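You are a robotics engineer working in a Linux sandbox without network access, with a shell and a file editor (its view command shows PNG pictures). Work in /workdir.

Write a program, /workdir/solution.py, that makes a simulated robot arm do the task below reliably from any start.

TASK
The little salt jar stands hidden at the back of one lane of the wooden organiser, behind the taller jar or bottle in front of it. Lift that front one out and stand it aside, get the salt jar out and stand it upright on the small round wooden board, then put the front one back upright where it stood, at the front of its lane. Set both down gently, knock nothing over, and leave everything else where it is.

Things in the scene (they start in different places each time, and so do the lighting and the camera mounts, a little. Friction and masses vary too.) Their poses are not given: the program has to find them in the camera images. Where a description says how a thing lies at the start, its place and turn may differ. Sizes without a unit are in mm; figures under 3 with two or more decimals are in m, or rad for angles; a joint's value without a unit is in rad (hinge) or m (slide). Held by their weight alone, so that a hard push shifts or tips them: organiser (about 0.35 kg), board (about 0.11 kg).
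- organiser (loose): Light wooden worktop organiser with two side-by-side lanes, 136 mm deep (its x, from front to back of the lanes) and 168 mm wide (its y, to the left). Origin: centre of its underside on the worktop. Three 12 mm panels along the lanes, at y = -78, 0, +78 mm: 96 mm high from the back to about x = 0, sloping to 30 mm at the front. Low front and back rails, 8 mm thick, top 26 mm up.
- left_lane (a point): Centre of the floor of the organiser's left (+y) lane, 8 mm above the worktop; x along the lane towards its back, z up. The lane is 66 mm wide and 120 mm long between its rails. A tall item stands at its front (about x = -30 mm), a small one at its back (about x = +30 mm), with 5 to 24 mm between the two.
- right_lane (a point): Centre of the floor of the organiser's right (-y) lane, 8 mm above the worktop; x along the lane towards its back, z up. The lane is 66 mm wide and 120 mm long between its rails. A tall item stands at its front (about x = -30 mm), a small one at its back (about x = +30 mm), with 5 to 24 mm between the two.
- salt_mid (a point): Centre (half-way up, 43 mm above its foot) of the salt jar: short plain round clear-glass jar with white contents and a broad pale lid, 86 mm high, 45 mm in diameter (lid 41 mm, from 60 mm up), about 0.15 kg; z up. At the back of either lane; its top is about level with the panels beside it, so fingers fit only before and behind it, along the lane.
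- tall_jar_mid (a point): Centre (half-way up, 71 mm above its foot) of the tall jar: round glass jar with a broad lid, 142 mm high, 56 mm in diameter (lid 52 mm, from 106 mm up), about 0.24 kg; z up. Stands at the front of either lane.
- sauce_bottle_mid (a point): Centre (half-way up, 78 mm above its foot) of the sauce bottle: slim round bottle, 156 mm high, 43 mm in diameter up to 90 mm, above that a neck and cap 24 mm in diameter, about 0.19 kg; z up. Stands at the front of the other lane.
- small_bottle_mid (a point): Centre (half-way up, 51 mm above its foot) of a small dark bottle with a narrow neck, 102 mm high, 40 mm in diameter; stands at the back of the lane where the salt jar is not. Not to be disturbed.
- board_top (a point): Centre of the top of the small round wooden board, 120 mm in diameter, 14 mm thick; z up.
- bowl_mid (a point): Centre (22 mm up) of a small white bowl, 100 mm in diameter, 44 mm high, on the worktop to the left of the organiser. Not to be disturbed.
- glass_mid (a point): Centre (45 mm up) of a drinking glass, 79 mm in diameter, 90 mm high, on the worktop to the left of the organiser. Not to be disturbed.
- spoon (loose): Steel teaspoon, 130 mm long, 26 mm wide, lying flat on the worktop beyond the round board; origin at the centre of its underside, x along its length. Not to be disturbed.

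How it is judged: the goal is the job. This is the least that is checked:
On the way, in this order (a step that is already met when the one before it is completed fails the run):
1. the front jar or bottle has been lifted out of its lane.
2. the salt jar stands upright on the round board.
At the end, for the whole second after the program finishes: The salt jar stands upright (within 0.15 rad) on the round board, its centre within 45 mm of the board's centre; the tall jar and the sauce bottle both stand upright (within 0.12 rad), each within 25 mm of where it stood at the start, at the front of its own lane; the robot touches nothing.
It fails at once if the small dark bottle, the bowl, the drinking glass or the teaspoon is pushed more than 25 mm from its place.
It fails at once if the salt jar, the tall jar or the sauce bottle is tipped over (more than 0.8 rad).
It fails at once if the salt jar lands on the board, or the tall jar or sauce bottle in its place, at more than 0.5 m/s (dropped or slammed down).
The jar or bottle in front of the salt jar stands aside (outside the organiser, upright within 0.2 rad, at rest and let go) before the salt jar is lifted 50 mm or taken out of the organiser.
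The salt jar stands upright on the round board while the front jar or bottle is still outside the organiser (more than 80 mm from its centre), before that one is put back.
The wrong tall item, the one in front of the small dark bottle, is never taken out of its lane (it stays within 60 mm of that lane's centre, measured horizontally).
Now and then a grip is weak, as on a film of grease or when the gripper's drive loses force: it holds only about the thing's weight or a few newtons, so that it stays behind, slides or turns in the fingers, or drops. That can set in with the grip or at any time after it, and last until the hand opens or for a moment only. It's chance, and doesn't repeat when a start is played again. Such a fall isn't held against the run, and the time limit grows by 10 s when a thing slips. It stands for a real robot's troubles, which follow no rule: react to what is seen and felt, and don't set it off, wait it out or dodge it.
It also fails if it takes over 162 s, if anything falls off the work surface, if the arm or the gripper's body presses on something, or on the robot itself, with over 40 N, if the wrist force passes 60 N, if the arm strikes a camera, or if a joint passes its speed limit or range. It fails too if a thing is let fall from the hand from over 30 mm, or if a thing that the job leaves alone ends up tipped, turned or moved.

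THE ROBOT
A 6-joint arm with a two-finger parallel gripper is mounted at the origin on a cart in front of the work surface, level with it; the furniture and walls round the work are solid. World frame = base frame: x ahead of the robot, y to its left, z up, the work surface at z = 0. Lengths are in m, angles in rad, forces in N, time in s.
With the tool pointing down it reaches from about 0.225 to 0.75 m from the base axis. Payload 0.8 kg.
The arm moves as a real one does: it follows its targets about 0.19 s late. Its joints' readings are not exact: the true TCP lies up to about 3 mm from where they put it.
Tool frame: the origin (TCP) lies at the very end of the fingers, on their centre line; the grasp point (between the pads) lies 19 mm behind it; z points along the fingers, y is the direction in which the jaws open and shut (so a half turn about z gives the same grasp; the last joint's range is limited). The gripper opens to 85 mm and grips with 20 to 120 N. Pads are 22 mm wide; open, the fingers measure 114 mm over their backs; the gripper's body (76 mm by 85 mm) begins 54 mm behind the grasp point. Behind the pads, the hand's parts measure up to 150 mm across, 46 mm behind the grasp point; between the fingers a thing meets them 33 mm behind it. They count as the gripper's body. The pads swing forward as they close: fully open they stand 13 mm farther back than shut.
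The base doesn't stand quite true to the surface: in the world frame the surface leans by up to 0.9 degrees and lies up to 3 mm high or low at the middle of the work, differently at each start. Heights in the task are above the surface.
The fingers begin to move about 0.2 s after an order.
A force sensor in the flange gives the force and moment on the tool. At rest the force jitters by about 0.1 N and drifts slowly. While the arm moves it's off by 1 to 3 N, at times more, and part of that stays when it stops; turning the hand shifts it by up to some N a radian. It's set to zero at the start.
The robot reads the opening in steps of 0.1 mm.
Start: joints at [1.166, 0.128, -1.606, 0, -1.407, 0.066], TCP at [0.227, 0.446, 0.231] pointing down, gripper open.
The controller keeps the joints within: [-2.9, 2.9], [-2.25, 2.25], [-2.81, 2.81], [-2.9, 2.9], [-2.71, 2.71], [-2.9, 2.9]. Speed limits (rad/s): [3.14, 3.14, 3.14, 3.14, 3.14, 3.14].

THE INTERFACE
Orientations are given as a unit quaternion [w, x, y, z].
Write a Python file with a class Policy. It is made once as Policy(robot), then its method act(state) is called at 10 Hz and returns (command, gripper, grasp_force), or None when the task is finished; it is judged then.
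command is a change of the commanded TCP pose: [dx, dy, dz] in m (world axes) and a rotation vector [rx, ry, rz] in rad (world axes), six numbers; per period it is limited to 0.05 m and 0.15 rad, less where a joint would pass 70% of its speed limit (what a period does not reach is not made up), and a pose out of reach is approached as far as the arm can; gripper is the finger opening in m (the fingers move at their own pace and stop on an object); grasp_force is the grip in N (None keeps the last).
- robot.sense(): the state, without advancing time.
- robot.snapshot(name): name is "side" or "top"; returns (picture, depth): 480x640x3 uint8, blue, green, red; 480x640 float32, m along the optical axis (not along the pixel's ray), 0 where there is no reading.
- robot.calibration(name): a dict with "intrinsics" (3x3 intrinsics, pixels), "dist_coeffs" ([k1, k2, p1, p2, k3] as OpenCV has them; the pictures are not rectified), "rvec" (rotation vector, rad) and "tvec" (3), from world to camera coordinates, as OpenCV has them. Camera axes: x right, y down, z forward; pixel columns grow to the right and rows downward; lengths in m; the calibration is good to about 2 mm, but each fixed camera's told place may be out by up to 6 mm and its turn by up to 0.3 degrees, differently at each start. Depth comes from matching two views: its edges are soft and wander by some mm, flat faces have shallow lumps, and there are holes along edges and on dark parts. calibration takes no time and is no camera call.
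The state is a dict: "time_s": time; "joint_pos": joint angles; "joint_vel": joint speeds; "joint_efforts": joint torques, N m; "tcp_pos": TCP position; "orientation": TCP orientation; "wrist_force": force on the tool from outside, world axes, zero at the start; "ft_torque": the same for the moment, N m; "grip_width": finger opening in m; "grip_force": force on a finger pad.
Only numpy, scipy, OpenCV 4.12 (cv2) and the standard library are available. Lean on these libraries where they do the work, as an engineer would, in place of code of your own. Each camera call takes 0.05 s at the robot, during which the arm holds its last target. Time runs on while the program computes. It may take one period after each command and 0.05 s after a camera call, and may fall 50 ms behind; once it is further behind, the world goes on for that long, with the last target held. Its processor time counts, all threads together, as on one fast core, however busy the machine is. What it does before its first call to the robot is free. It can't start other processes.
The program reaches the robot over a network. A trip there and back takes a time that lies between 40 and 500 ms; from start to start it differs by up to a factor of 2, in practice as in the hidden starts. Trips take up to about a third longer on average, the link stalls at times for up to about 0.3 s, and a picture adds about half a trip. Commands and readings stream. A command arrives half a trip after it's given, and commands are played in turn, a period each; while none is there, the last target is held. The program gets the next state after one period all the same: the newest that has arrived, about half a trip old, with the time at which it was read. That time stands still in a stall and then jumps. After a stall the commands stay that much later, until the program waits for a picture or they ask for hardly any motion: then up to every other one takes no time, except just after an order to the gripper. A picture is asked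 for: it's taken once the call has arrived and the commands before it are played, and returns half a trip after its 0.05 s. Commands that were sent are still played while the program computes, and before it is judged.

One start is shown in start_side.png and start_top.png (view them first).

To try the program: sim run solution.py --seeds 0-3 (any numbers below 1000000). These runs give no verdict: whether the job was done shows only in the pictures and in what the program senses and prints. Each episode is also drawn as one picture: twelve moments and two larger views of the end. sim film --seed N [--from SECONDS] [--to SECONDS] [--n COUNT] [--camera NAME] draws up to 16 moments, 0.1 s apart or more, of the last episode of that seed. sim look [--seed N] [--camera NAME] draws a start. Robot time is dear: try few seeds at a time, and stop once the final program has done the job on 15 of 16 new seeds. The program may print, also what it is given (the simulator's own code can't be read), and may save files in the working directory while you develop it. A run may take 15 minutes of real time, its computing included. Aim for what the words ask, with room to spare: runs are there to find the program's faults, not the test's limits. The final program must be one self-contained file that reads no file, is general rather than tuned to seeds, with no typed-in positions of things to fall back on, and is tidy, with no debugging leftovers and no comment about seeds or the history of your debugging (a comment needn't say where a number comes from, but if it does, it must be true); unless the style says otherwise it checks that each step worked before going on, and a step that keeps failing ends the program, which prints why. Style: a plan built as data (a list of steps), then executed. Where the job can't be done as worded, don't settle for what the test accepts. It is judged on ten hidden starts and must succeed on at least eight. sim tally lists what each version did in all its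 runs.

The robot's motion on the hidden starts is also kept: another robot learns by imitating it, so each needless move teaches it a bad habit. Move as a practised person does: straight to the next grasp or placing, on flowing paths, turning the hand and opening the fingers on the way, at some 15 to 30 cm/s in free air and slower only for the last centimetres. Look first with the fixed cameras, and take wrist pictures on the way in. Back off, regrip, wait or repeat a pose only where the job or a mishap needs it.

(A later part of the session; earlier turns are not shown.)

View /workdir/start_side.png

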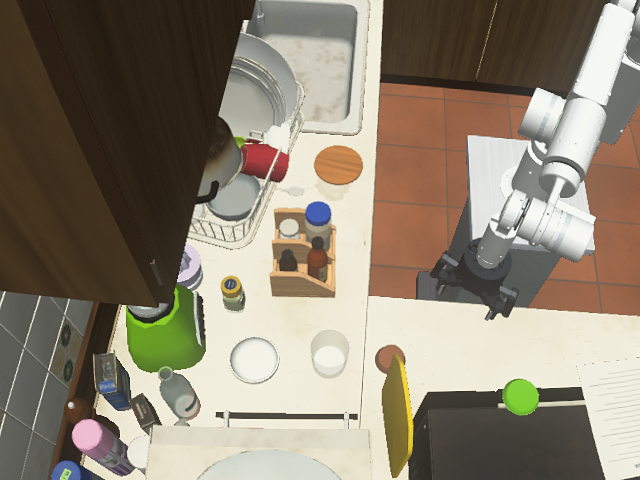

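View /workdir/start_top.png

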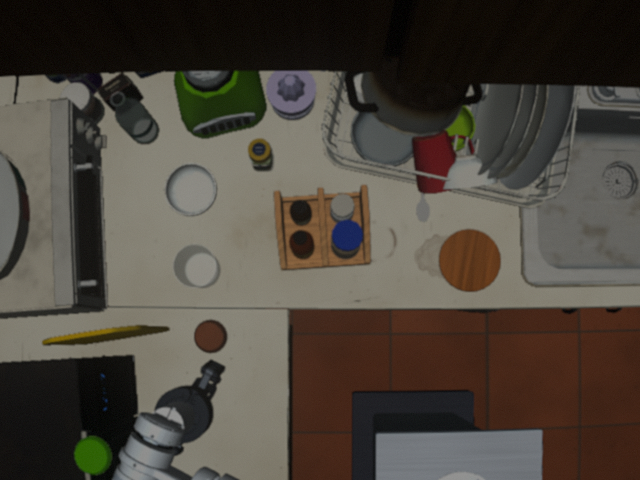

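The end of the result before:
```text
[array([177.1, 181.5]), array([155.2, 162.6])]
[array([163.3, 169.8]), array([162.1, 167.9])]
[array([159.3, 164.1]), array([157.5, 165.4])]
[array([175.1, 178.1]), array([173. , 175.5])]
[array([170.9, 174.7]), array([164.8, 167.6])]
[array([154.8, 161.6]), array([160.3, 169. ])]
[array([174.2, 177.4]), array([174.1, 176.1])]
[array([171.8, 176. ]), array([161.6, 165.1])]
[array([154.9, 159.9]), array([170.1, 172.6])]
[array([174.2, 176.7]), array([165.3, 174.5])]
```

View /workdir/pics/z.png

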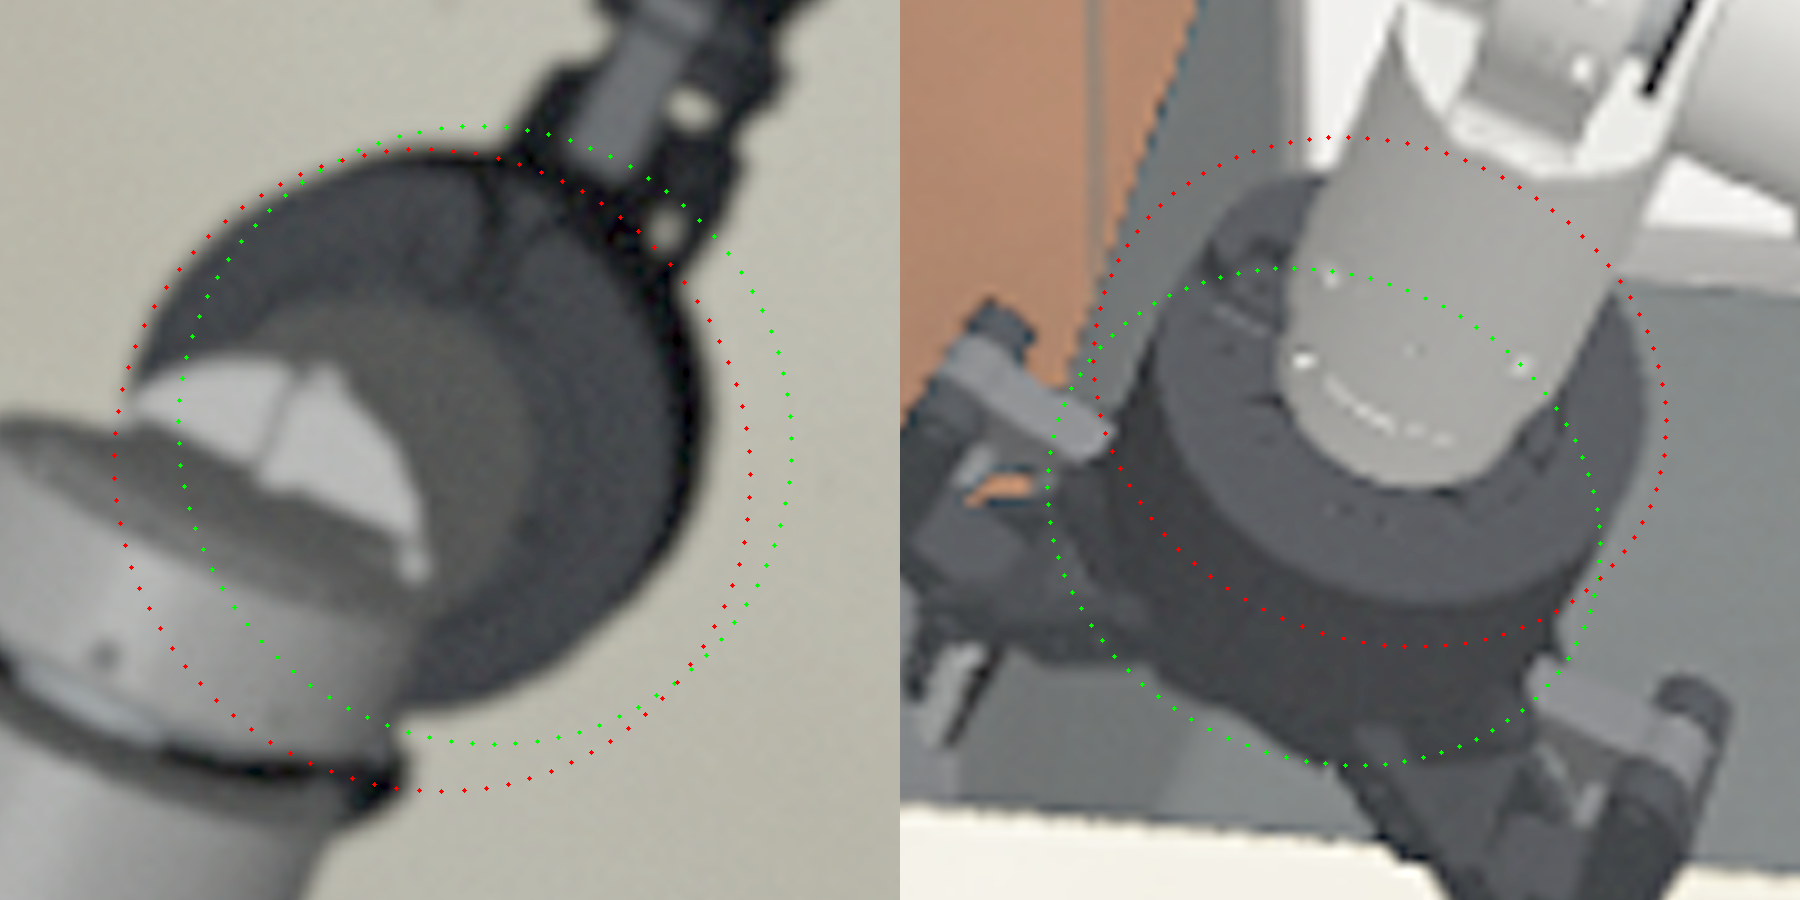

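```bash
cd /workdir; cat > perc.py <<'E'
from dataclasses import dataclass

import cv2
import numpy as np
from scipy import ndimage, optimize
from scipy.spatial.transform import Rotation

class Failure(Exception):
    pass

def rings(profile, n=48):
    a = np.linspace(0, 2 * np.pi, n, endpoint=False)
    return np.vstack([np.c_[r * np.cos(a), r * np.sin(a), np.full(n, z)] for r, z in profile])

def posed(points, pose, z):
    yaw = pose[2] if len(pose) > 2 else 0.0
    return Rotation.from_euler("z", yaw).apply(points) + [pose[0], pose[1], z]

class Camera:
    def __init__(self, cal):
        self.K, self.dist = np.array(cal["intrinsics"]), np.array(cal["dist_coeffs"])
        self.R = Rotation.from_rotvec(np.ravel(cal["rvec"])).as_matrix()
        self.centre = -self.R.T @ np.ravel(cal["tvec"])
        v, u = np.mgrid[:480, :640]
        n = cv2.undistortPoints(np.dstack([u, v]).reshape(-1, 1, 2).astype(np.float32), self.K, self.dist)
        self.rays = (cv2.convertPointsToHomogeneous(n)[:, 0] @ self.R).reshape(480, 640, 3)
    def project(self, points):
        local = (np.reshape(points, (-1, 3)) - self.centre) @ self.R.T
        return cv2.projectPoints(local, np.zeros(3), np.zeros(3), self.K, self.dist)[0][:, 0]
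    def cloud(self, depth):
        return self.centre + self.rays * np.where(depth > 0, depth, np.nan)[..., None]
    def at_height(self, mask, z):
        rays = self.rays[mask]
        return (self.centre + rays * ((z - self.centre[2]) / rays[:, 2:]))[:, :2]

def sample(image, px):
    return ndimage.map_coordinates(image, [px[..., 1], px[..., 0]], order=1, mode="nearest")

def outline(camera, points, n=90):
    hull = cv2.convexHull(camera.project(points).astype(np.float32))[:, 0].astype(float)
    hull = np.vstack([hull, hull[:1]])
    edges = np.diff(hull, axis=0)
    length = np.linalg.norm(edges, axis=1)
    along = np.r_[0, np.cumsum(length)]
    s = (np.arange(n) + 0.5) / n * along[-1]
    i = np.searchsorted(along, s) - 1
    tangent = edges[i] / length[i, None]
    return hull[i] + tangent * (s - along[i])[:, None], tangent[:, ::-1] * [1, -1]

def fit_outline(camera, feature, shape, xy, z, reach):
    """returns xy, score"""
    for span, step in ((reach, 0.0015), (0.0015, 0.00025)):
        origin = np.r_[xy, z]
        px, normal = outline(camera, shape + origin)
        g = np.arange(-span, span + 1e-9, step)
        moves = np.stack(np.meshgrid(g, g, [0.0]), -1).reshape(-1, 3)
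        mid = origin + shape.mean(0)
        px = px + (camera.project(mid + moves) - camera.project(mid))[:, None]
        score = np.clip(sample(feature, px - normal) - sample(feature, px + normal), 0, None).mean(1)
        xy = xy + moves[score.argmax(), :2]
    return xy, score.max()
E
cat > t1.py <<'E'
from perc import *
import pickle,glob
np.set_printoptions(precision=1,suppress=True)
D=[pickle.load(open(f,'rb')) for f in sorted(glob.glob('data/c*.pkl'))]
C=[Camera(d['top_cal']) for d in D]
for lo in (.1,.115,.13,.145,.16):
  for r in (.0365,.0375,.0385,.0395):
    o=[]
    for d,c in zip(D,C):
        g=d['top'][0][0].astype('f4').mean(2);t=d['st']['tcp_pos']
        xy,s=fit_outline(c,-g/140,rings([(r,lo),(r,.168)]),t[:2],t[2],.018);o.append(np.r_[xy-t[:2],s])
    o=np.array(o)*1e3;print(lo,r,o.mean(0),o.std(0))
E
python3 t1.py
```

```text
0.1 0.0365 [ -0.4   4.8 309. ] [ 3.1  3.  22.3]
0.1 0.0375 [ -1.1   5.8 306.4] [ 3.2  3.1 23.2]
0.1 0.0385 [ -1.9   7.4 273.6] [ 3.4  3.1 22.7]
0.1 0.0395 [ -2.6   8.8 234.8] [ 3.5  3.  17.6]
0.115 0.0365 [  0.8   3.2 325.9] [ 3.1  3.1 25.5]
0.115 0.0375 [  0.2   3.8 343.1] [ 3.1  2.9 25.7]
0.115 0.0385 [ -0.5   5.1 288.3] [ 3.2  3.1 24.4]
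0.115 0.0395 [ -1.2   6.6 229.9] [ 3.5  3.  19.6]
0.13 0.0365 [  2.    1.2 309.8] [ 3.   3.1 22.5]
0.13 0.0375 [  1.3   2.1 353.7] [ 3.1  2.9 26.3]
0.13 0.0385 [  0.8   2.7 314.2] [ 3.   2.9 25. ]
0.13 0.0395 [  0.7   4.  232.1] [ 2.6  3.1 20.1]
0.145 0.0365 [  3.4  -1.2 289.8] [ 2.9  3.1 18.5]
0.145 0.0375 [  2.5   0.2 330.7] [ 3.   3.  23.7]
0.145 0.0385 [  2.    0.9 323.8] [ 3.   2.9 25. ]
0.145 0.0395 [  1.5   1.5 253.7] [ 2.6  3.  20.7]
0.16 0.0365 [  4.8  -3.6 278.4] [ 2.9  3.  17.4]
0.16 0.0375 [  4.   -2.1 296.5] [ 2.9  3.  19.8]
0.16 0.0385 [  3.2  -1.  301.7] [ 2.9  3.  21.9]
0.16 0.0395 [  2.8  -0.3 265.5] [ 2.8  2.9 20.3]
```

```bash
cd /workdir; cat > t2.py <<'E'
from perc import *
import pickle,glob
D=[pickle.load(open(f,'rb')) for f in sorted(glob.glob('data/c*.pkl'))]
out=[]
for d in D:
    c=Camera(d['top_cal']);im,dep=d['top'][0];P=c.cloud(dep)
    flat=(abs(P[...,2])<.02)&(P[...,0]>.225)
    w=np.median(im[flat],0);n=cv2.GaussianBlur((im/w).astype('f4'),(0,0),1)
    b,g,r=n.transpose(2,0,1)
    a=np.clip(128+(b-r)*1000,0,255).astype('u1');l=np.clip(g*160,0,255).astype('u1')
    wood=((r-b)>.18)&(r>.3)&(g>.25)
    out.append(np.hstack([x[130:330,130:530] for x in(a,l,wood.astype('u1')*255)]))
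    print(w)
cv2.imwrite('pics/z.png',np.vstack(out))
E
python3 t2.py
```

View /workdir/pics/z.png

```text
[132. 148. 149.]
[122. 141. 141.]
[122. 132. 132.]
[135. 147. 149.]
[132. 147. 150.]
[122. 135. 136.]
[115. 128. 131.]
[121. 132. 133.]
[116. 127. 128.]
[128. 137. 138.]
```

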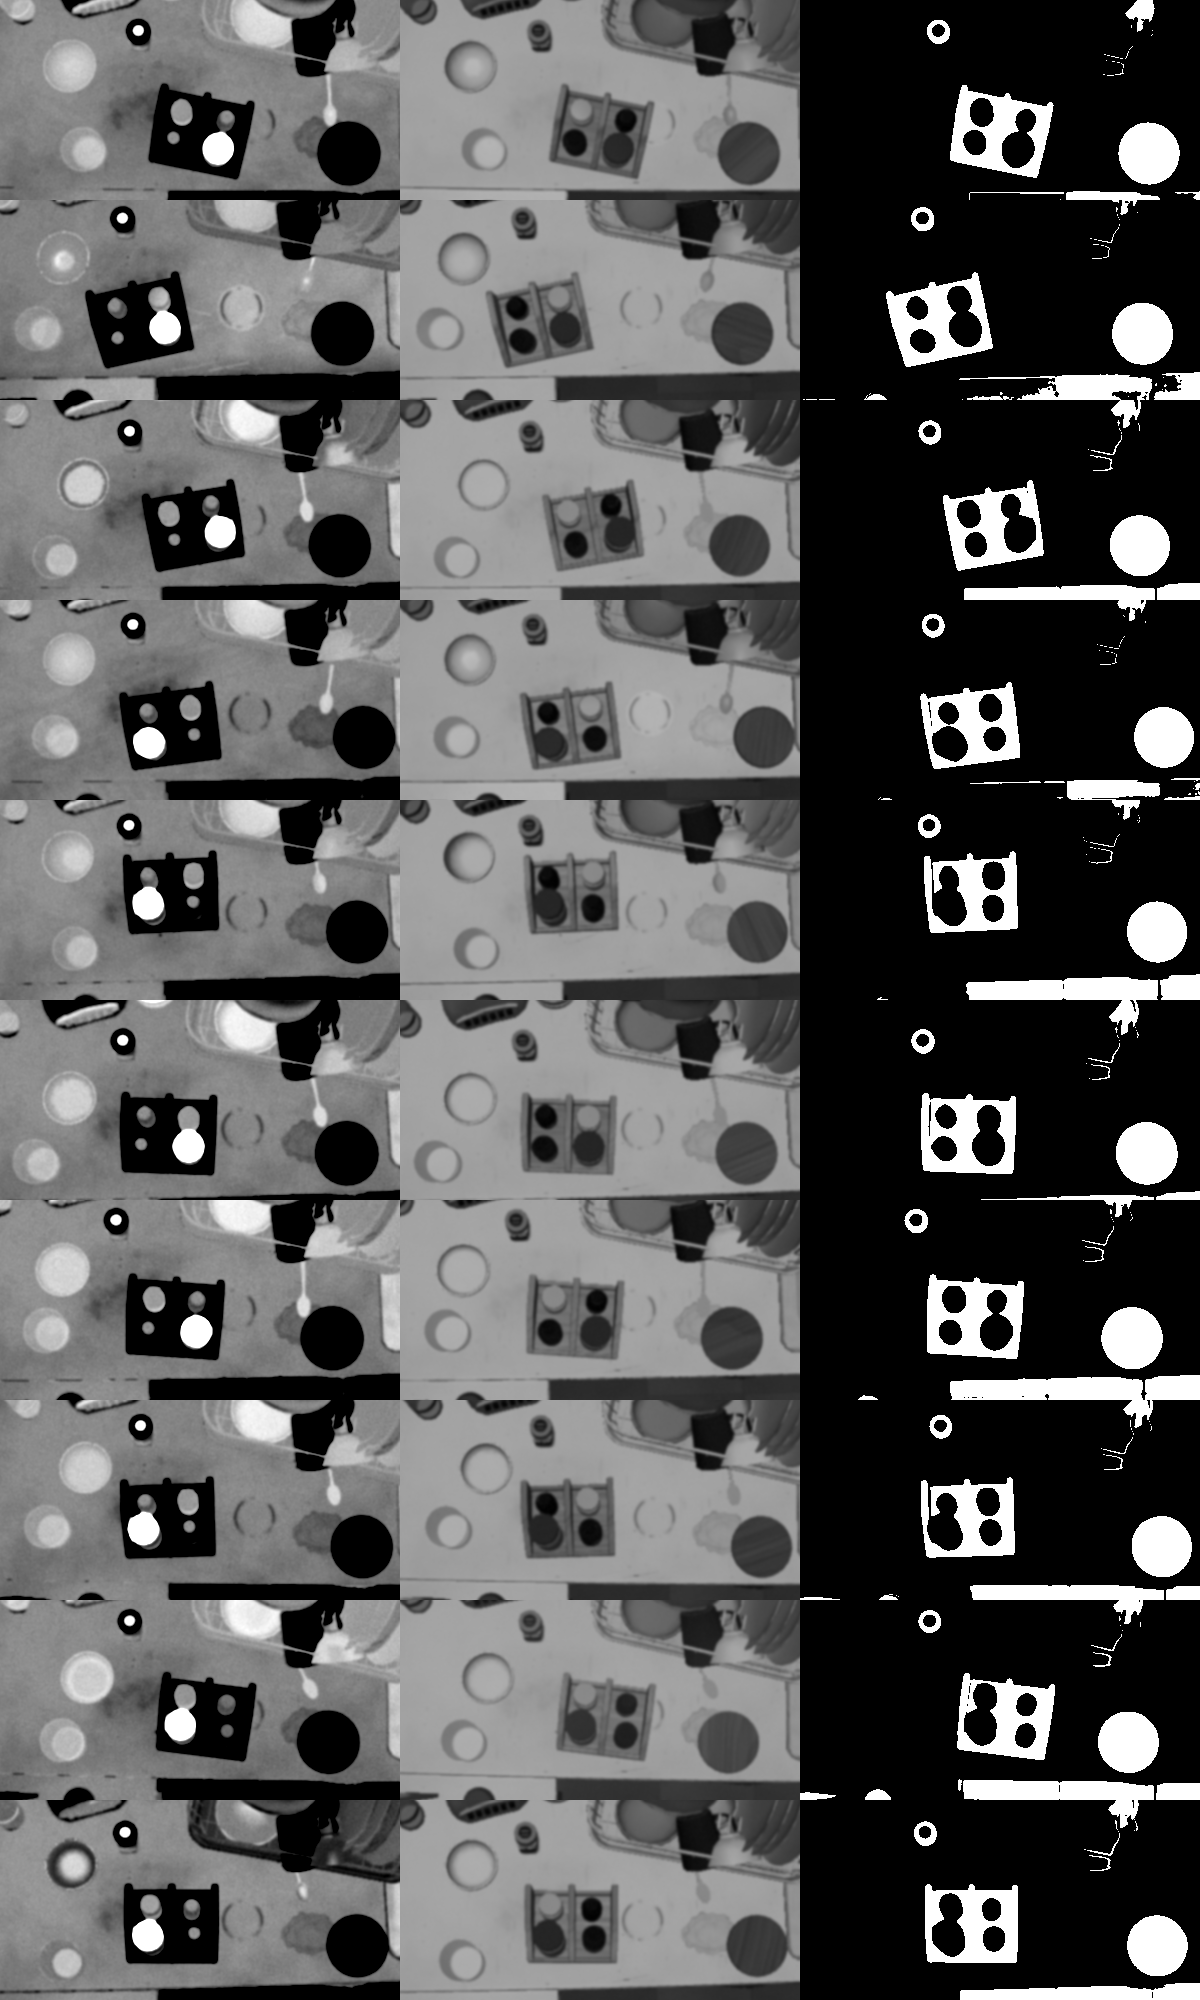

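```bash
cd /workdir; cat > solution.py <<'E'
"""Fetch the salt jar from behind the tall item in the organiser and put that item back."""
from dataclasses import dataclass, field

import cv2
import numpy as np
from scipy import ndimage
from scipy.spatial.transform import Rotation

PERIOD = 0.1
UP = np.array([0.0, 0.0, 1.0])


class Failure(Exception):
    """The job cannot go on; the message says why."""


# ---------------------------------------------------------------- shapes

def rings(*profile):
    """Points on circles (radius, height) about the z axis."""
    a = np.linspace(0, 2 * np.pi, 48, endpoint=False)
    return np.vstack([np.c_[r * np.cos(a), r * np.sin(a), np.full_like(a, z)] for r, z in profile])


def heading(yaw):
    return np.array([np.cos(yaw), np.sin(yaw)])


@dataclass(frozen=True)
class Kind:
    name: str
    height: float
    radius: float
    grip_depth: float
    grip_width: float
    opening: float
    profile: tuple
    contrast: tuple


SALT = Kind("salt jar", 0.086, 0.0225, 0.042, 0.045, 0.072,
            ((0.0205, 0.086), (0.0225, 0.055), (0.0225, 0.005)), (1, 0, 0))
JAR = Kind("tall jar", 0.142, 0.028, 0.036, 0.052, 0.080,
           ((0.026, 0.142), (0.026, 0.115)), (1, 0, -1))
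SAUCE = Kind("sauce bottle", 0.156, 0.0215, 0.036, 0.024, 0.056,
             ((0.012, 0.156), (0.0215, 0.090), (0.0215, 0.005)), (0, -1, 0))
SMALL = Kind("small bottle", 0.102, 0.020, 0, 0, 0,
             ((0.010, 0.102), (0.020, 0.060), (0.020, 0.005)), (0, -1, 0))

ORGANISER_HALF = np.array([0.068, 0.084])
PANEL_HEIGHT = 0.096
ORGANISER = np.array([(x, y, z) for y in (-0.084, 0.084) for x, z in
                      ((-0.068, 0), (-0.068, 0.030), (0, 0.096), (0.068, 0.096), (0.068, 0))])
LANE_Y, LANE_FLOOR, SLOT_X = 0.039, 0.008, 0.030
BOARD_RADIUS, BOARD_HEIGHT = 0.060, 0.014
HAND_HOUSING = rings((0.0377, 0.137), (0.0377, 0.168))
HAND_RADIUS = 0.055


# ---------------------------------------------------------------- seeing

class Camera:
    def __init__(self, calibration):
        self.matrix = np.array(calibration["intrinsics"], float)
        self.distortion = np.array(calibration["dist_coeffs"], float)
        self.rotation = Rotation.from_rotvec(np.ravel(calibration["rvec"])).as_matrix()
        self.centre = -self.rotation.T @ np.ravel(calibration["tvec"])
        pixels = np.dstack(np.meshgrid(np.arange(640), np.arange(480))).astype(np.float32)
        ideal = cv2.undistortPoints(pixels.reshape(-1, 1, 2), self.matrix, self.distortion)
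        self.rays = (cv2.convertPointsToHomogeneous(ideal)[:, 0] @ self.rotation).reshape(480, 640, 3)

    def project(self, points):
        local = (np.reshape(points, (-1, 3)) - self.centre) @ self.rotation.T
        return cv2.projectPoints(local, np.zeros(3), np.zeros(3), self.matrix, self.distortion)[0][:, 0]

    def cloud(self, depth):
        return self.centre + self.rays * np.where(depth > 0, depth, np.nan)[..., None]

    def at_height(self, mask, z):
        rays = self.rays[mask]
        return (self.centre + rays * ((z - self.centre[2]) / rays[:, 2:]))[:, :2]


def sample(image, pixels):
    return ndimage.map_coordinates(image, [pixels[..., 1], pixels[..., 0]], order=1, mode="nearest")


class View:
    def __init__(self, camera, picture, depth):
        self.camera = camera
        self.points = camera.cloud(depth)
        reach = np.hypot(self.points[..., 0], self.points[..., 1])
        level = (np.abs(self.points[..., 2]) < 0.025) & (reach > 0.3) & (reach < 0.8)
        self.colour = (picture / np.median(picture[level], axis=0)).astype(np.float32)
        plain = level & (np.abs(self.colour - 1).max(axis=2) < 0.15)
        bare = self.points[ndimage.minimum_filter(plain | (depth == 0), 11) & plain][::5]
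        for _ in range(4):
            terms = np.c_[bare[:, :2], np.ones(len(bare))]
            self.plane = np.linalg.lstsq(terms, bare[:, 2], rcond=None)[0]
            error = bare[:, 2] - terms @ self.plane
            bare = bare[np.abs(error) < 2.5 * error.std()]
        self.heights = self.points[..., 2] - self.points[..., :2] @ self.plane[:2] - self.plane[2]

    def outline(self, points, count=90):
        hull = cv2.convexHull(self.camera.project(points).astype(np.float32))[:, 0].astype(float)
        edges = np.roll(hull, -1, axis=0) - hull
        lengths = np.linalg.norm(edges, axis=1)
        starts = np.cumsum(lengths) - lengths
        along = (np.arange(count) + 0.5) / count * lengths.sum()
        i = np.searchsorted(starts, along) - 1
        tangents = edges[i] / lengths[i, None]
        return hull[i] + tangents * (along - starts[i])[:, None], tangents[:, ::-1] * [1, -1]

    def fit(self, shape, contrast, origin, reach):
        feature = self.colour @ np.float32(contrast)
        origin = np.array(origin, float)
        for span, step in ((reach, 0.0015), (0.0015, 0.0003)):
            pixels, normals = self.outline(shape + origin)
            steps = np.arange(-span, span + step / 2, step)
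            shifts = np.stack(np.meshgrid(steps, steps, [0.0]), axis=-1).reshape(-1, 3)
            middle = origin + shape.mean(axis=0)
            pixels = pixels + (self.camera.project(middle + shifts) - self.camera.project(middle))[:, None]
            edge = sample(feature, pixels - normals) - sample(feature, pixels + normals)
            scores = np.sqrt(np.clip(edge, 0, None)).mean(axis=1) ** 2
            origin += shifts[scores.argmax()]
        return origin, scores.max()

    def wooden_outlines(self):
        blue, green, red = cv2.split(cv2.GaussianBlur(self.colour, (0, 0), 1))
        wood = (red - blue > 0.15) & (green > 0.22) & (green > 0.5 * red)
        wood &= ~((self.heights < -0.03) | (self.heights > 0.17))
        count, labels, stats, _ = cv2.connectedComponentsWithStats(wood.astype(np.uint8))
        for label in range(1, count):
            mask = labels == label if stats[label, cv2.CC_STAT_AREA] > 1000 else None
            if mask is not None and np.isfinite(self.heights[mask]).mean() > 0.5:
                yield cv2.convexHull(self.camera.at_height(mask, 0.02).astype(np.float32))


@dataclass
class Item:
    kind: Kind
    foot: np.ndarray


class Scene:
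    def __init__(self, top, side, tcp):
        seen, score = top.fit(HAND_HOUSING, (0, -1, 0), tcp, 0.018)
        print("hand", seen - tcp, score)
        if score < 0.1:
            raise Failure("the top camera does not show the hand")
        top.camera.centre += tcp - seen
        self.slope = (top.plane[:2] + side.plane[:2]) / 2
        self.find_woodwork(top)
        self.find_items(top)
        self.spots = {"board": self.board + BOARD_HEIGHT * UP,
                      "aside": self.free_spot(top),
                      "home": self.items["front"].foot.copy()}

    def on_surface(self, xy, height=0.0):
        return np.r_[xy[:2], (xy[:2] - self.middle) @ self.slope + height]

    def local(self, xy):
        return (xy - self.organiser[:2]) @ self.axes.T

    def find_woodwork(self, top):
        organiser = board = None
        for hull in top.wooden_outlines():
            box = cv2.minAreaRect(hull)
            (short, long), fill = sorted(box[1]), cv2.contourArea(hull) / np.prod(box[1])
            if abs(short - 0.12) < 0.015 and abs(long - 0.12) < 0.015 and fill < 0.86:
                board = np.array(box[0])
            elif abs(short - 0.15) < 0.025 and abs(long - 0.18) < 0.025 and fill > 0.86:
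                organiser = np.array(box[0])
                yaw = np.radians(box[2]) + (np.pi / 2 if box[1][0] > box[1][1] else 0)
        if organiser is None or board is None:
            raise Failure(f"cannot find the {'board' if board is None else 'organiser'}")
        self.middle = (organiser + board) / 2
        self.board, _ = top.fit(rings((BOARD_RADIUS, 0), (BOARD_RADIUS, BOARD_HEIGHT)),
                                (-1, 0, 0), self.on_surface(board), 0.006)
        yaws = (yaw + np.pi / 2) % np.pi - np.pi / 2 + np.radians(np.arange(-5, 5.1, 1))
        fits = [top.fit(Rotation.from_euler("z", y).apply(ORGANISER), (-1, 0, 0),
                        self.on_surface(organiser), 0.012) for y in yaws]
        best = np.argmax([score for _, score in fits])
        self.organiser, self.yaw = fits[best][0], yaws[best]
        self.axes = np.array([heading(self.yaw), heading(self.yaw + np.pi / 2)])

    def find_items(self, top):
        def in_slot(kind, x, lane):
            guess = self.on_surface(self.organiser[:2] + [x, lane * LANE_Y] @ self.axes, LANE_FLOOR)
            foot, score = top.fit(rings(*kind.profile), kind.contrast, guess, 0.012)
            print(kind.name, lane, (self.local(foot[:2]) * 1e3).round(1), round(score, 3))
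            return Item(kind, foot), score

        def lane_of(kind, x):
            return max((1, -1), key=lambda lane: in_slot(kind, x, lane)[1])

        salt_lane, jar_lane = lane_of(SALT, SLOT_X), lane_of(JAR, -SLOT_X)
        front, other = (JAR, SAUCE) if salt_lane == jar_lane else (SAUCE, JAR)
        self.items = {}
        for role, slot in {"salt": (SALT, SLOT_X, salt_lane), "front": (front, -SLOT_X, salt_lane),
                           "small": (SMALL, SLOT_X, -salt_lane), "other": (other, -SLOT_X, -salt_lane)}.items():
            self.items[role], score = in_slot(*slot)
            if score < 0.04:
                raise Failure(f"cannot find the {slot[0].name} in the organiser")

    def organiser_distance(self, xy):
        return np.linalg.norm(np.clip(np.abs(self.local(xy)) - ORGANISER_HALF, 0, None), axis=-1)

    def free_spot(self, top):
        cell = 0.004
        steps = np.arange(-0.25, 0.25, cell)
        grid = self.middle + np.dstack(np.meshgrid(steps, steps))
        pixels = top.camera.project(np.dstack([grid, np.zeros(grid.shape[:2])])).reshape(grid.shape)
        blue, green, red = cv2.split(cv2.GaussianBlur(top.colour, (0, 0), 1))
        flat = cv2.medianBlur((np.abs(top.heights) < 0.016).astype(np.uint8), 5) > 0
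        steel = (green < 0.91) & (blue > red)
        bare = sample((flat & ~steel & (blue > 0.55)).astype(np.float32), pixels) > 0.5
        front = self.items["front"]
        room = ndimage.distance_transform_edt(bare) * cell - front.kind.radius
        room = np.minimum(room, self.organiser_distance(grid) - front.kind.radius)
        way = 2 * np.linalg.norm(grid - front.foot[:2], axis=2) + np.linalg.norm(grid - self.board[:2], axis=2)
        cost = way + 20 * np.clip(0.035 - room, 0, None)
        best = np.unravel_index(cost.argmin(), cost.shape)
        print("room", room[best])
        if room[best] < 0.01:
            raise Failure("no free place to stand the front item aside")
        return self.on_surface(grid[best])

    def skyline(self, xy, radius, without=None):
        tops = np.where(self.organiser_distance(xy) < radius, self.organiser[2] + PANEL_HEIGHT, 0.0)
        for item in self.items.values():
            if item is not without:
                near = np.linalg.norm(xy - item.foot[:2], axis=1) < radius + item.kind.radius
                tops = np.maximum(tops, near * (item.foot[2] + item.kind.height))
        return tops


# ---------------------------------------------------------------- moving

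SPEED, ACCELERATION = 0.28, 0.7
CLEARANCE, BLEND = 0.024, 0.04


def route(scene, start, end, radius, held=None):
    share = np.linspace(0, 1, 41)
    line = start + share[:, None] * (end - start)
    needed = scene.skyline(line[:, :2], radius + 0.008, held) + CLEARANCE
    needed[-1] = max(needed[-1], end[2] + BLEND)
    needed[0] = max(needed[0], start[2] + (BLEND if held else 0))
    corners, i = [0], 0
    while i < len(share) - 1:
        slopes = (needed[i + 1:] - needed[i]) / (share[i + 1:] - share[i])
        i += 1 + np.flatnonzero(slopes > slopes.max() - 1e-9)[-1]
        corners.append(i)
    return [start, *np.c_[line[corners, :2], needed[corners]], end]


def glide(corners, end_speed=0.0, start_speed=0.0):
    corners = np.array(corners)
    corners = corners[np.r_[True, np.linalg.norm(np.diff(corners, axis=0), axis=1) > 1e-6]]
    if len(corners) < 2:
        return corners
    along = np.r_[0, np.cumsum(np.linalg.norm(np.diff(corners, axis=0), axis=1))]
    s, step = np.linspace(0, along[-1], int(along[-1] / 0.001) + 3, retstep=True)
    path = np.column_stack([np.interp(s, along, c) for c in corners.T])
    half = min(int(0.8 * BLEND / step), len(s) - 1)
    padded = np.pad(path, ((half, half), (0, 0)), mode="reflect", reflect_type="odd")
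    path = ndimage.uniform_filter1d(padded, 2 * half + 1, axis=0)[half:len(padded) - half]
    ds = np.linalg.norm(np.diff(path, axis=0), axis=1) + 1e-9
    s = np.r_[0, np.cumsum(ds)]
    bend = np.linalg.norm(np.gradient(np.gradient(path, s, axis=0), s, axis=0), axis=1)
    speed = np.minimum(SPEED, np.sqrt(1.5 * ACCELERATION / (bend + 1e-6)))
    speed = np.minimum(speed, np.minimum(0.03 + 4 * s, 0.015 + 3.5 * (s[-1] - s)))
    speed[0], speed[-1] = start_speed, end_speed
    ramp = 2 * ACCELERATION * s
    squared = np.minimum.accumulate(speed ** 2 - ramp) + ramp
    speed = np.sqrt(np.clip(np.minimum.accumulate((squared + ramp)[::-1])[::-1] - ramp, 0, None))
    t = np.r_[0, np.cumsum(2 * ds / (speed[1:] + speed[:-1]))]
    ticks = np.linspace(0, t[-1], int(np.ceil(t[-1] / PERIOD)) + 1)[1:]
    return np.column_stack([np.interp(ticks, t, c) for c in path.T])


GRIP_FORCE = 25.0
PLAN = [("pick", "front"), ("place", "front", "aside"),
        ("pick", "salt"), ("place", "salt", "board"),
        ("pick", "front"), ("place", "front", "home"), ("withdraw",)]


class Policy:
    def __init__(self, robot):
        self.robot = robot
        self.program = self.run()

    def act(self, state):
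        self.state = state
        try:
            return next(self.program, None)
        except Failure as failure:
            print(f"Stopped: {failure}")
            return None

    def look(self, name):
        return View(self.cameras[name], *self.robot.snapshot(name))

    def run(self):
        self.cameras = {name: Camera(self.robot.calibration(name)) for name in ("top", "side")}
        self.target = np.array(self.state["tcp_pos"])
        self.attitude = Rotation.from_quat(self.state["orientation"], scalar_first=True)
        self.opening = 0.085
        self.scene = Scene(self.look("top"), self.look("side"), self.target)
        for name, *args in PLAN:
            self.step = (name, *args)
            yield from getattr(self, name)(*args)

    def command(self, position=None, attitude=None):
        position = self.target if position is None else position
        attitude = self.attitude if attitude is None else attitude
        change = np.r_[position - self.target, (attitude * self.attitude.inv()).as_rotvec()]
        self.target, self.attitude = position, attitude
        return change, self.opening, GRIP_FORCE

    def follow(self, path, attitude=None, opening=None):
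        first = self.attitude
        turn = np.zeros(3) if attitude is None else (attitude * first.inv()).as_rotvec()
        for i, position in enumerate(path, 1):
            u = min(1.0, i / (0.6 * len(path)))
            if opening is not None and u > 0.65:
                self.opening = opening
            yield self.command(position, Rotation.from_rotvec(turn * u * u * (3 - 2 * u)) * first)

    def pick(self, role):
        item = self.scene.items[role]
        kind = item.kind
        grasp = item.foot + (kind.height - kind.grip_depth) * UP
        jaw = np.r_[heading(self.scene.yaw), 0]
        attitude = Rotation.from_matrix(np.column_stack([np.cross(jaw, -UP), jaw, -UP]))
        yield from self.follow(glide(route(self.scene, self.target, grasp, HAND_RADIUS)), attitude, kind.opening)
        self.opening = 0.0
        for _ in range(40):
            yield self.command()
            if self.state["grip_force"] > 0.6 * GRIP_FORCE:
                break
        print(role, self.state["time_s"], self.state["grip_width"])

    def place(self, role, spot):
        item = self.scene.items[role]
        goal = self.scene.spots[spot]
        hang = self.target - item.foot
        path = glide(route(self.scene, item.foot, goal + 0.002 * UP, item.kind.radius, item), 0.008) + hang
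        yield from self.follow(path)
        base = self.state["wrist_force"][2]
        for _ in range(25):
            if self.state["wrist_force"][2] > base + 5:
                break
            yield self.command(self.target - 0.0006 * UP)
        print(spot, self.state["time_s"], (self.state["tcp_pos"] - goal - hang) * 1e3)
        self.opening = item.kind.opening
        for _ in range(40):
            yield self.command()
            if self.state["grip_width"] > item.kind.grip_width + 0.006:
                break
        item.foot = goal.copy()

    def withdraw(self):
        yield from self.follow(glide([self.target, self.target + 0.08 * UP, self.target + [-0.12, 0, 0.10]]))
        for _ in range(6):
            yield self.command()
E
cat > t3.py <<'E'
from solution import *
import pickle,glob,time,sys
np.set_printoptions(precision=4,suppress=True)
D=[pickle.load(open(f,'rb')) for f in sorted(glob.glob(sys.argv[1] if len(sys.argv)>1 else 'data/c*.pkl'))]
out=[]
for d in D:
    t=time.process_time();V=[View(Camera(d[n+'_cal']),*d[n][0]) for n in('top','side')]
    s=Scene(*V,d['st']['tcp_pos']);print('cpu',time.process_time()-t,s.slope,V[0].plane,V[1].plane,np.degrees(s.yaw),s.spots)
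    c=V[0].camera;I=cv2.resize(d['top'][0][0],None,fx=3,fy=3,interpolation=cv2.INTER_CUBIC)
    sh=[rings(*i.kind.profile)+i.foot for i in s.items.values()]+[Rotation.from_euler('z',s.yaw).apply(ORGANISER)+s.organiser,rings((.06,0),(.06,.014))+s.board,rings((.028,0))+s.spots['aside']]
    for p in sh:
        for q in V[0].outline(p,40)[0]: cv2.circle(I,np.round(q*3+1).astype(int),1,(0,255,0),-1)
    out.append(I[480:930,570:1570])
cv2.imwrite('pics/z.png',np.hstack([np.vstack(out[:5]),np.vstack(out[5:10])]))
E
python3 t3.py
```

View /workdir/pics/z.png

```text
hand [0.0057 0.0024 0.    ] 0.30326387
salt jar 1 [30.6 43.7] 0.134
salt jar -1 [ 28.6 -49.1] 0.019
tall jar 1 [-37.2  42.8] 0.053
tall jar -1 [-28.9 -36.9] 0.605
salt jar 1 [30.6 43.7] 0.134
sauce bottle 1 [-28.6  41.4] 0.376
small bottle -1 [ 30.9 -40.4] 0.295
tall jar -1 [-28.9 -36.9] 0.605
room 0.035068542494923804
cpu 0.747969058 [-0.0039  0.0102] [-0.0027  0.0099  0.0042] [-0.0052  0.0105 -0.0095] -11.302467346191387 {'board': array([ 0.4501, -0.0221,  0.0127]), 'aside': array([ 0.4561,  0.1102, -0.    ]), 'home': array([0.465 , 0.3052, 0.0099])}
hand [-0.0018  0.0063  0.    ] 0.30084774
salt jar 1 [18.8 45.5] 0.029
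salt jar -1 [ 31.4 -42.6] 0.098
tall jar 1 [-38.1  36.9] 0.068
tall jar -1 [-27.6 -42.2] 0.596
salt jar -1 [ 31.4 -42.6] 0.098
tall jar -1 [-27.6 -42.2] 0.596
small bottle 1 [32.7 37.2] 0.336
sauce bottle 1 [-29.9  38.1] 0.393
room 0.024000000000000004
cpu 0.7487702760000001 [-0.0141 -0.0001] [-0.013   0.0019  0.0059] [-0.0151 -0.0021  0.0012] 11.320066452026362 {'board': array([ 0.4545, -0.0288,  0.0143]), 'aside': array([0.4447, 0.1407, 0.0004]), 'home': array([0.4633, 0.3005, 0.0081])}
hand [0.0024 0.0015 0.    ] 0.25666314
salt jar 1 [34.7 44. ] 0.109
salt jar -1 [ 27.2 -47.4] 0.027
tall jar 1 [-38.1  29.9] 0.047
tall jar -1 [-27.8 -42.7] 0.623
salt jar 1 [34.7 44. ] 0.109
sauce bottle 1 [-29.7  38.7] 0.376
small bottle -1 [ 32.7 -37. ] 0.271
tall jar -1 [-27.8 -42.7] 0.623
room 0.0385
cpu 0.7036554280000002 [-0.0021  0.0131] [-0.0028  0.0109 -0.0116] [-0.0013  0.0152 -0.0139] 8.795941352844242 {'board': array([ 0.452 , -0.0211,  0.0122]), 'aside': array([ 0.4551,  0.1015, -0.0002]), 'home': array([0.4549, 0.2905, 0.0103])}
hand [ 0.0015 -0.0033  0.    ] 0.2734707
salt jar 1 [26.3 48.2] 0.025
salt jar -1 [ 25.1 -39.6] 0.071
tall jar 1 [-32.6  39.9] 0.573
tall jar -1 [-35.6 -32.6] 0.038
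salt jar -1 [ 25.1 -39.6] 0.071
sauce bottle -1 [-29.7 -39.3] 0.4
small bottle 1 [30.4 39.6] 0.334
tall jar 1 [-32.6  39.9] 0.573
room 0.03577128425310542
cpu 0.663306296 [ 0.0137 -0.0006] [ 0.0114  0.0008 -0.0032] [ 0.016  -0.0019 -0.0055] 6.920728206634523 {'board': array([ 0.4586, -0.0602,  0.0139]), 'aside': array([ 0.4574,  0.1594, -0.0002]), 'home': array([0.4555, 0.2633, 0.0077])}
hand [0.0054 0.0021 0.    ] 0.2622031
salt jar 1 [19.9 47.8] 0.017
salt jar -1 [ 27.6 -39.9] 0.087
tall jar 1 [-30.3  39.3] 0.529
tall jar -1 [-43.1 -32.5] 0.075
salt jar -1 [ 27.6 -39.9] 0.087
sauce bottle -1 [-32.1 -37.2] 0.388
small bottle 1 [31.  43.5] 0.255
tall jar 1 [-30.3  39.3] 0.529
room 0.03611780936826218
cpu 0.6885640840000002 [0.007  0.0148] [ 0.0059  0.0165 -0.009 ] [ 0.0082  0.0131 -0.0126] 0.7776620388031048 {'board': array([ 0.4643, -0.0537,  0.0111]), 'aside': array([0.5009, 0.1563, 0.0004]), 'home': array([0.5122, 0.2609, 0.01  ])}
hand [-0.0006  0.0045  0.    ] 0.30037278
salt jar 1 [22.6 46.3] 0.031
salt jar -1 [ 29.7 -34.8] 0.15
tall jar 1 [-35.8  40.4] 0.07
tall jar -1 [-26.5 -37.9] 0.622
salt jar -1 [ 29.7 -34.8] 0.15
tall jar -1 [-26.5 -37.9] 0.622
small bottle 1 [31.6 42.7] 0.312
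sauce bottle 1 [-28.6  40.6] 0.322
room 0.035245553203367586
cpu 0.6765235999999994 [-0.0126  0.0012] [-0.0142 -0.0014 -0.0005] [-0.0109  0.0037  0.0023] -3.7727127075195344 {'board': array([ 0.4527, -0.0357,  0.0141]), 'aside': array([0.458 , 0.1469, 0.0002]), 'home': array([0.4661, 0.2613, 0.0083])}
hand [-0.0012 -0.0015  0.    ] 0.28479743
salt jar 1 [34.4 40.9] 0.126
salt jar -1 [ 26.8 -48.3] 0.021
tall jar 1 [-38.1  42.6] 0.069
tall jar -1 [-29.6 -39.9] 0.658
salt jar 1 [34.4 40.9] 0.126
sauce bottle 1 [-30.8  41. ] 0.386
small bottle -1 [ 32.9 -37.6] 0.304
tall jar -1 [-29.6 -39.9] 0.658
room 0.035068542494923804
cpu 0.7108119900000007 [0.0089 0.0114] [0.0119 0.0099 0.0009] [ 0.0059  0.0128 -0.0006] -4.67138671874999 {'board': array([ 0.4554, -0.0221,  0.0121]), 'aside': array([ 0.4584,  0.1294, -0.0001]), 'home': array([0.4655, 0.3165, 0.01  ])}
hand [0.0069 0.0036 0.    ] 0.28043768
salt jar 1 [27.  46.6] 0.02
salt jar -1 [ 32.2 -36.7] 0.131
tall jar 1 [-26.6  41.3] 0.597
tall jar -1 [-38.8 -34.4] 0.05
salt jar -1 [ 32.2 -36.7] 0.131
sauce bottle -1 [-28.3 -40.3] 0.349
small bottle 1 [28.9 40.6] 0.253
tall jar 1 [-26.6  41.3] 0.597
room 0.036740879114244146
cpu 0.6860446549999999 [-0.0114 -0.0044] [-0.0103 -0.0074  0.0094] [-0.0125 -0.0014 -0.0021] 2.5156044960022026 {'board': array([ 0.4533, -0.0491,  0.0151]), 'aside': array([ 0.4687,  0.1727, -0.    ]), 'home': array([0.4726, 0.2792, 0.0075])}
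hand [-0.0003 -0.0009  0.    ] 0.27619228
salt jar 1 [34.2 42.1] 0.088
salt jar -1 [ 28.  -48.6] 0.027
tall jar 1 [-25.9  40.3] 0.53
tall jar -1 [-33.6 -45.4] 0.064
salt jar 1 [34.2 42.1] 0.088
tall jar 1 [-25.9  40.3] 0.53
small bottle -1 [ 29.7 -36.3] 0.304
sauce bottle -1 [-28.6 -41.3] 0.342
room 0.021477267507411923
cpu 0.6859635530000006 [-0.0087  0.0025] [-0.0113  0.     -0.0044] [-0.0062  0.0049  0.0034] -5.896354675292953 {'board': array([ 0.4581, -0.0052,  0.0139]), 'aside': array([0.4453, 0.1011, 0.0003]), 'home': array([0.473 , 0.2758, 0.0085])}
hand [ 0.0012 -0.0024  0.    ] 0.26964197
salt jar 1 [38.9 41.9] 0.079
salt jar -1 [ 26.1 -49. ] 0.048
tall jar 1 [-28.5  39.6] 0.593
tall jar -1 [-36.1 -46.1] 0.071
salt jar 1 [38.9 41.9] 0.079
tall jar 1 [-28.5  39.6] 0.593
small bottle -1 [ 29.  -36.3] 0.402
sauce bottle -1 [-27.6 -40.7] 0.395
room 0.036000000000000004
cpu 0.697398248999999 [-0.0063 -0.0024] [-0.0094 -0.0054  0.0046] [-0.0032  0.0006  0.0072] -1.4807586669921928 {'board': array([ 0.4529, -0.0608,  0.0146]), 'aside': array([0.4646, 0.1364, 0.    ]), 'home': array([0.4704, 0.3335, 0.0075])}
```

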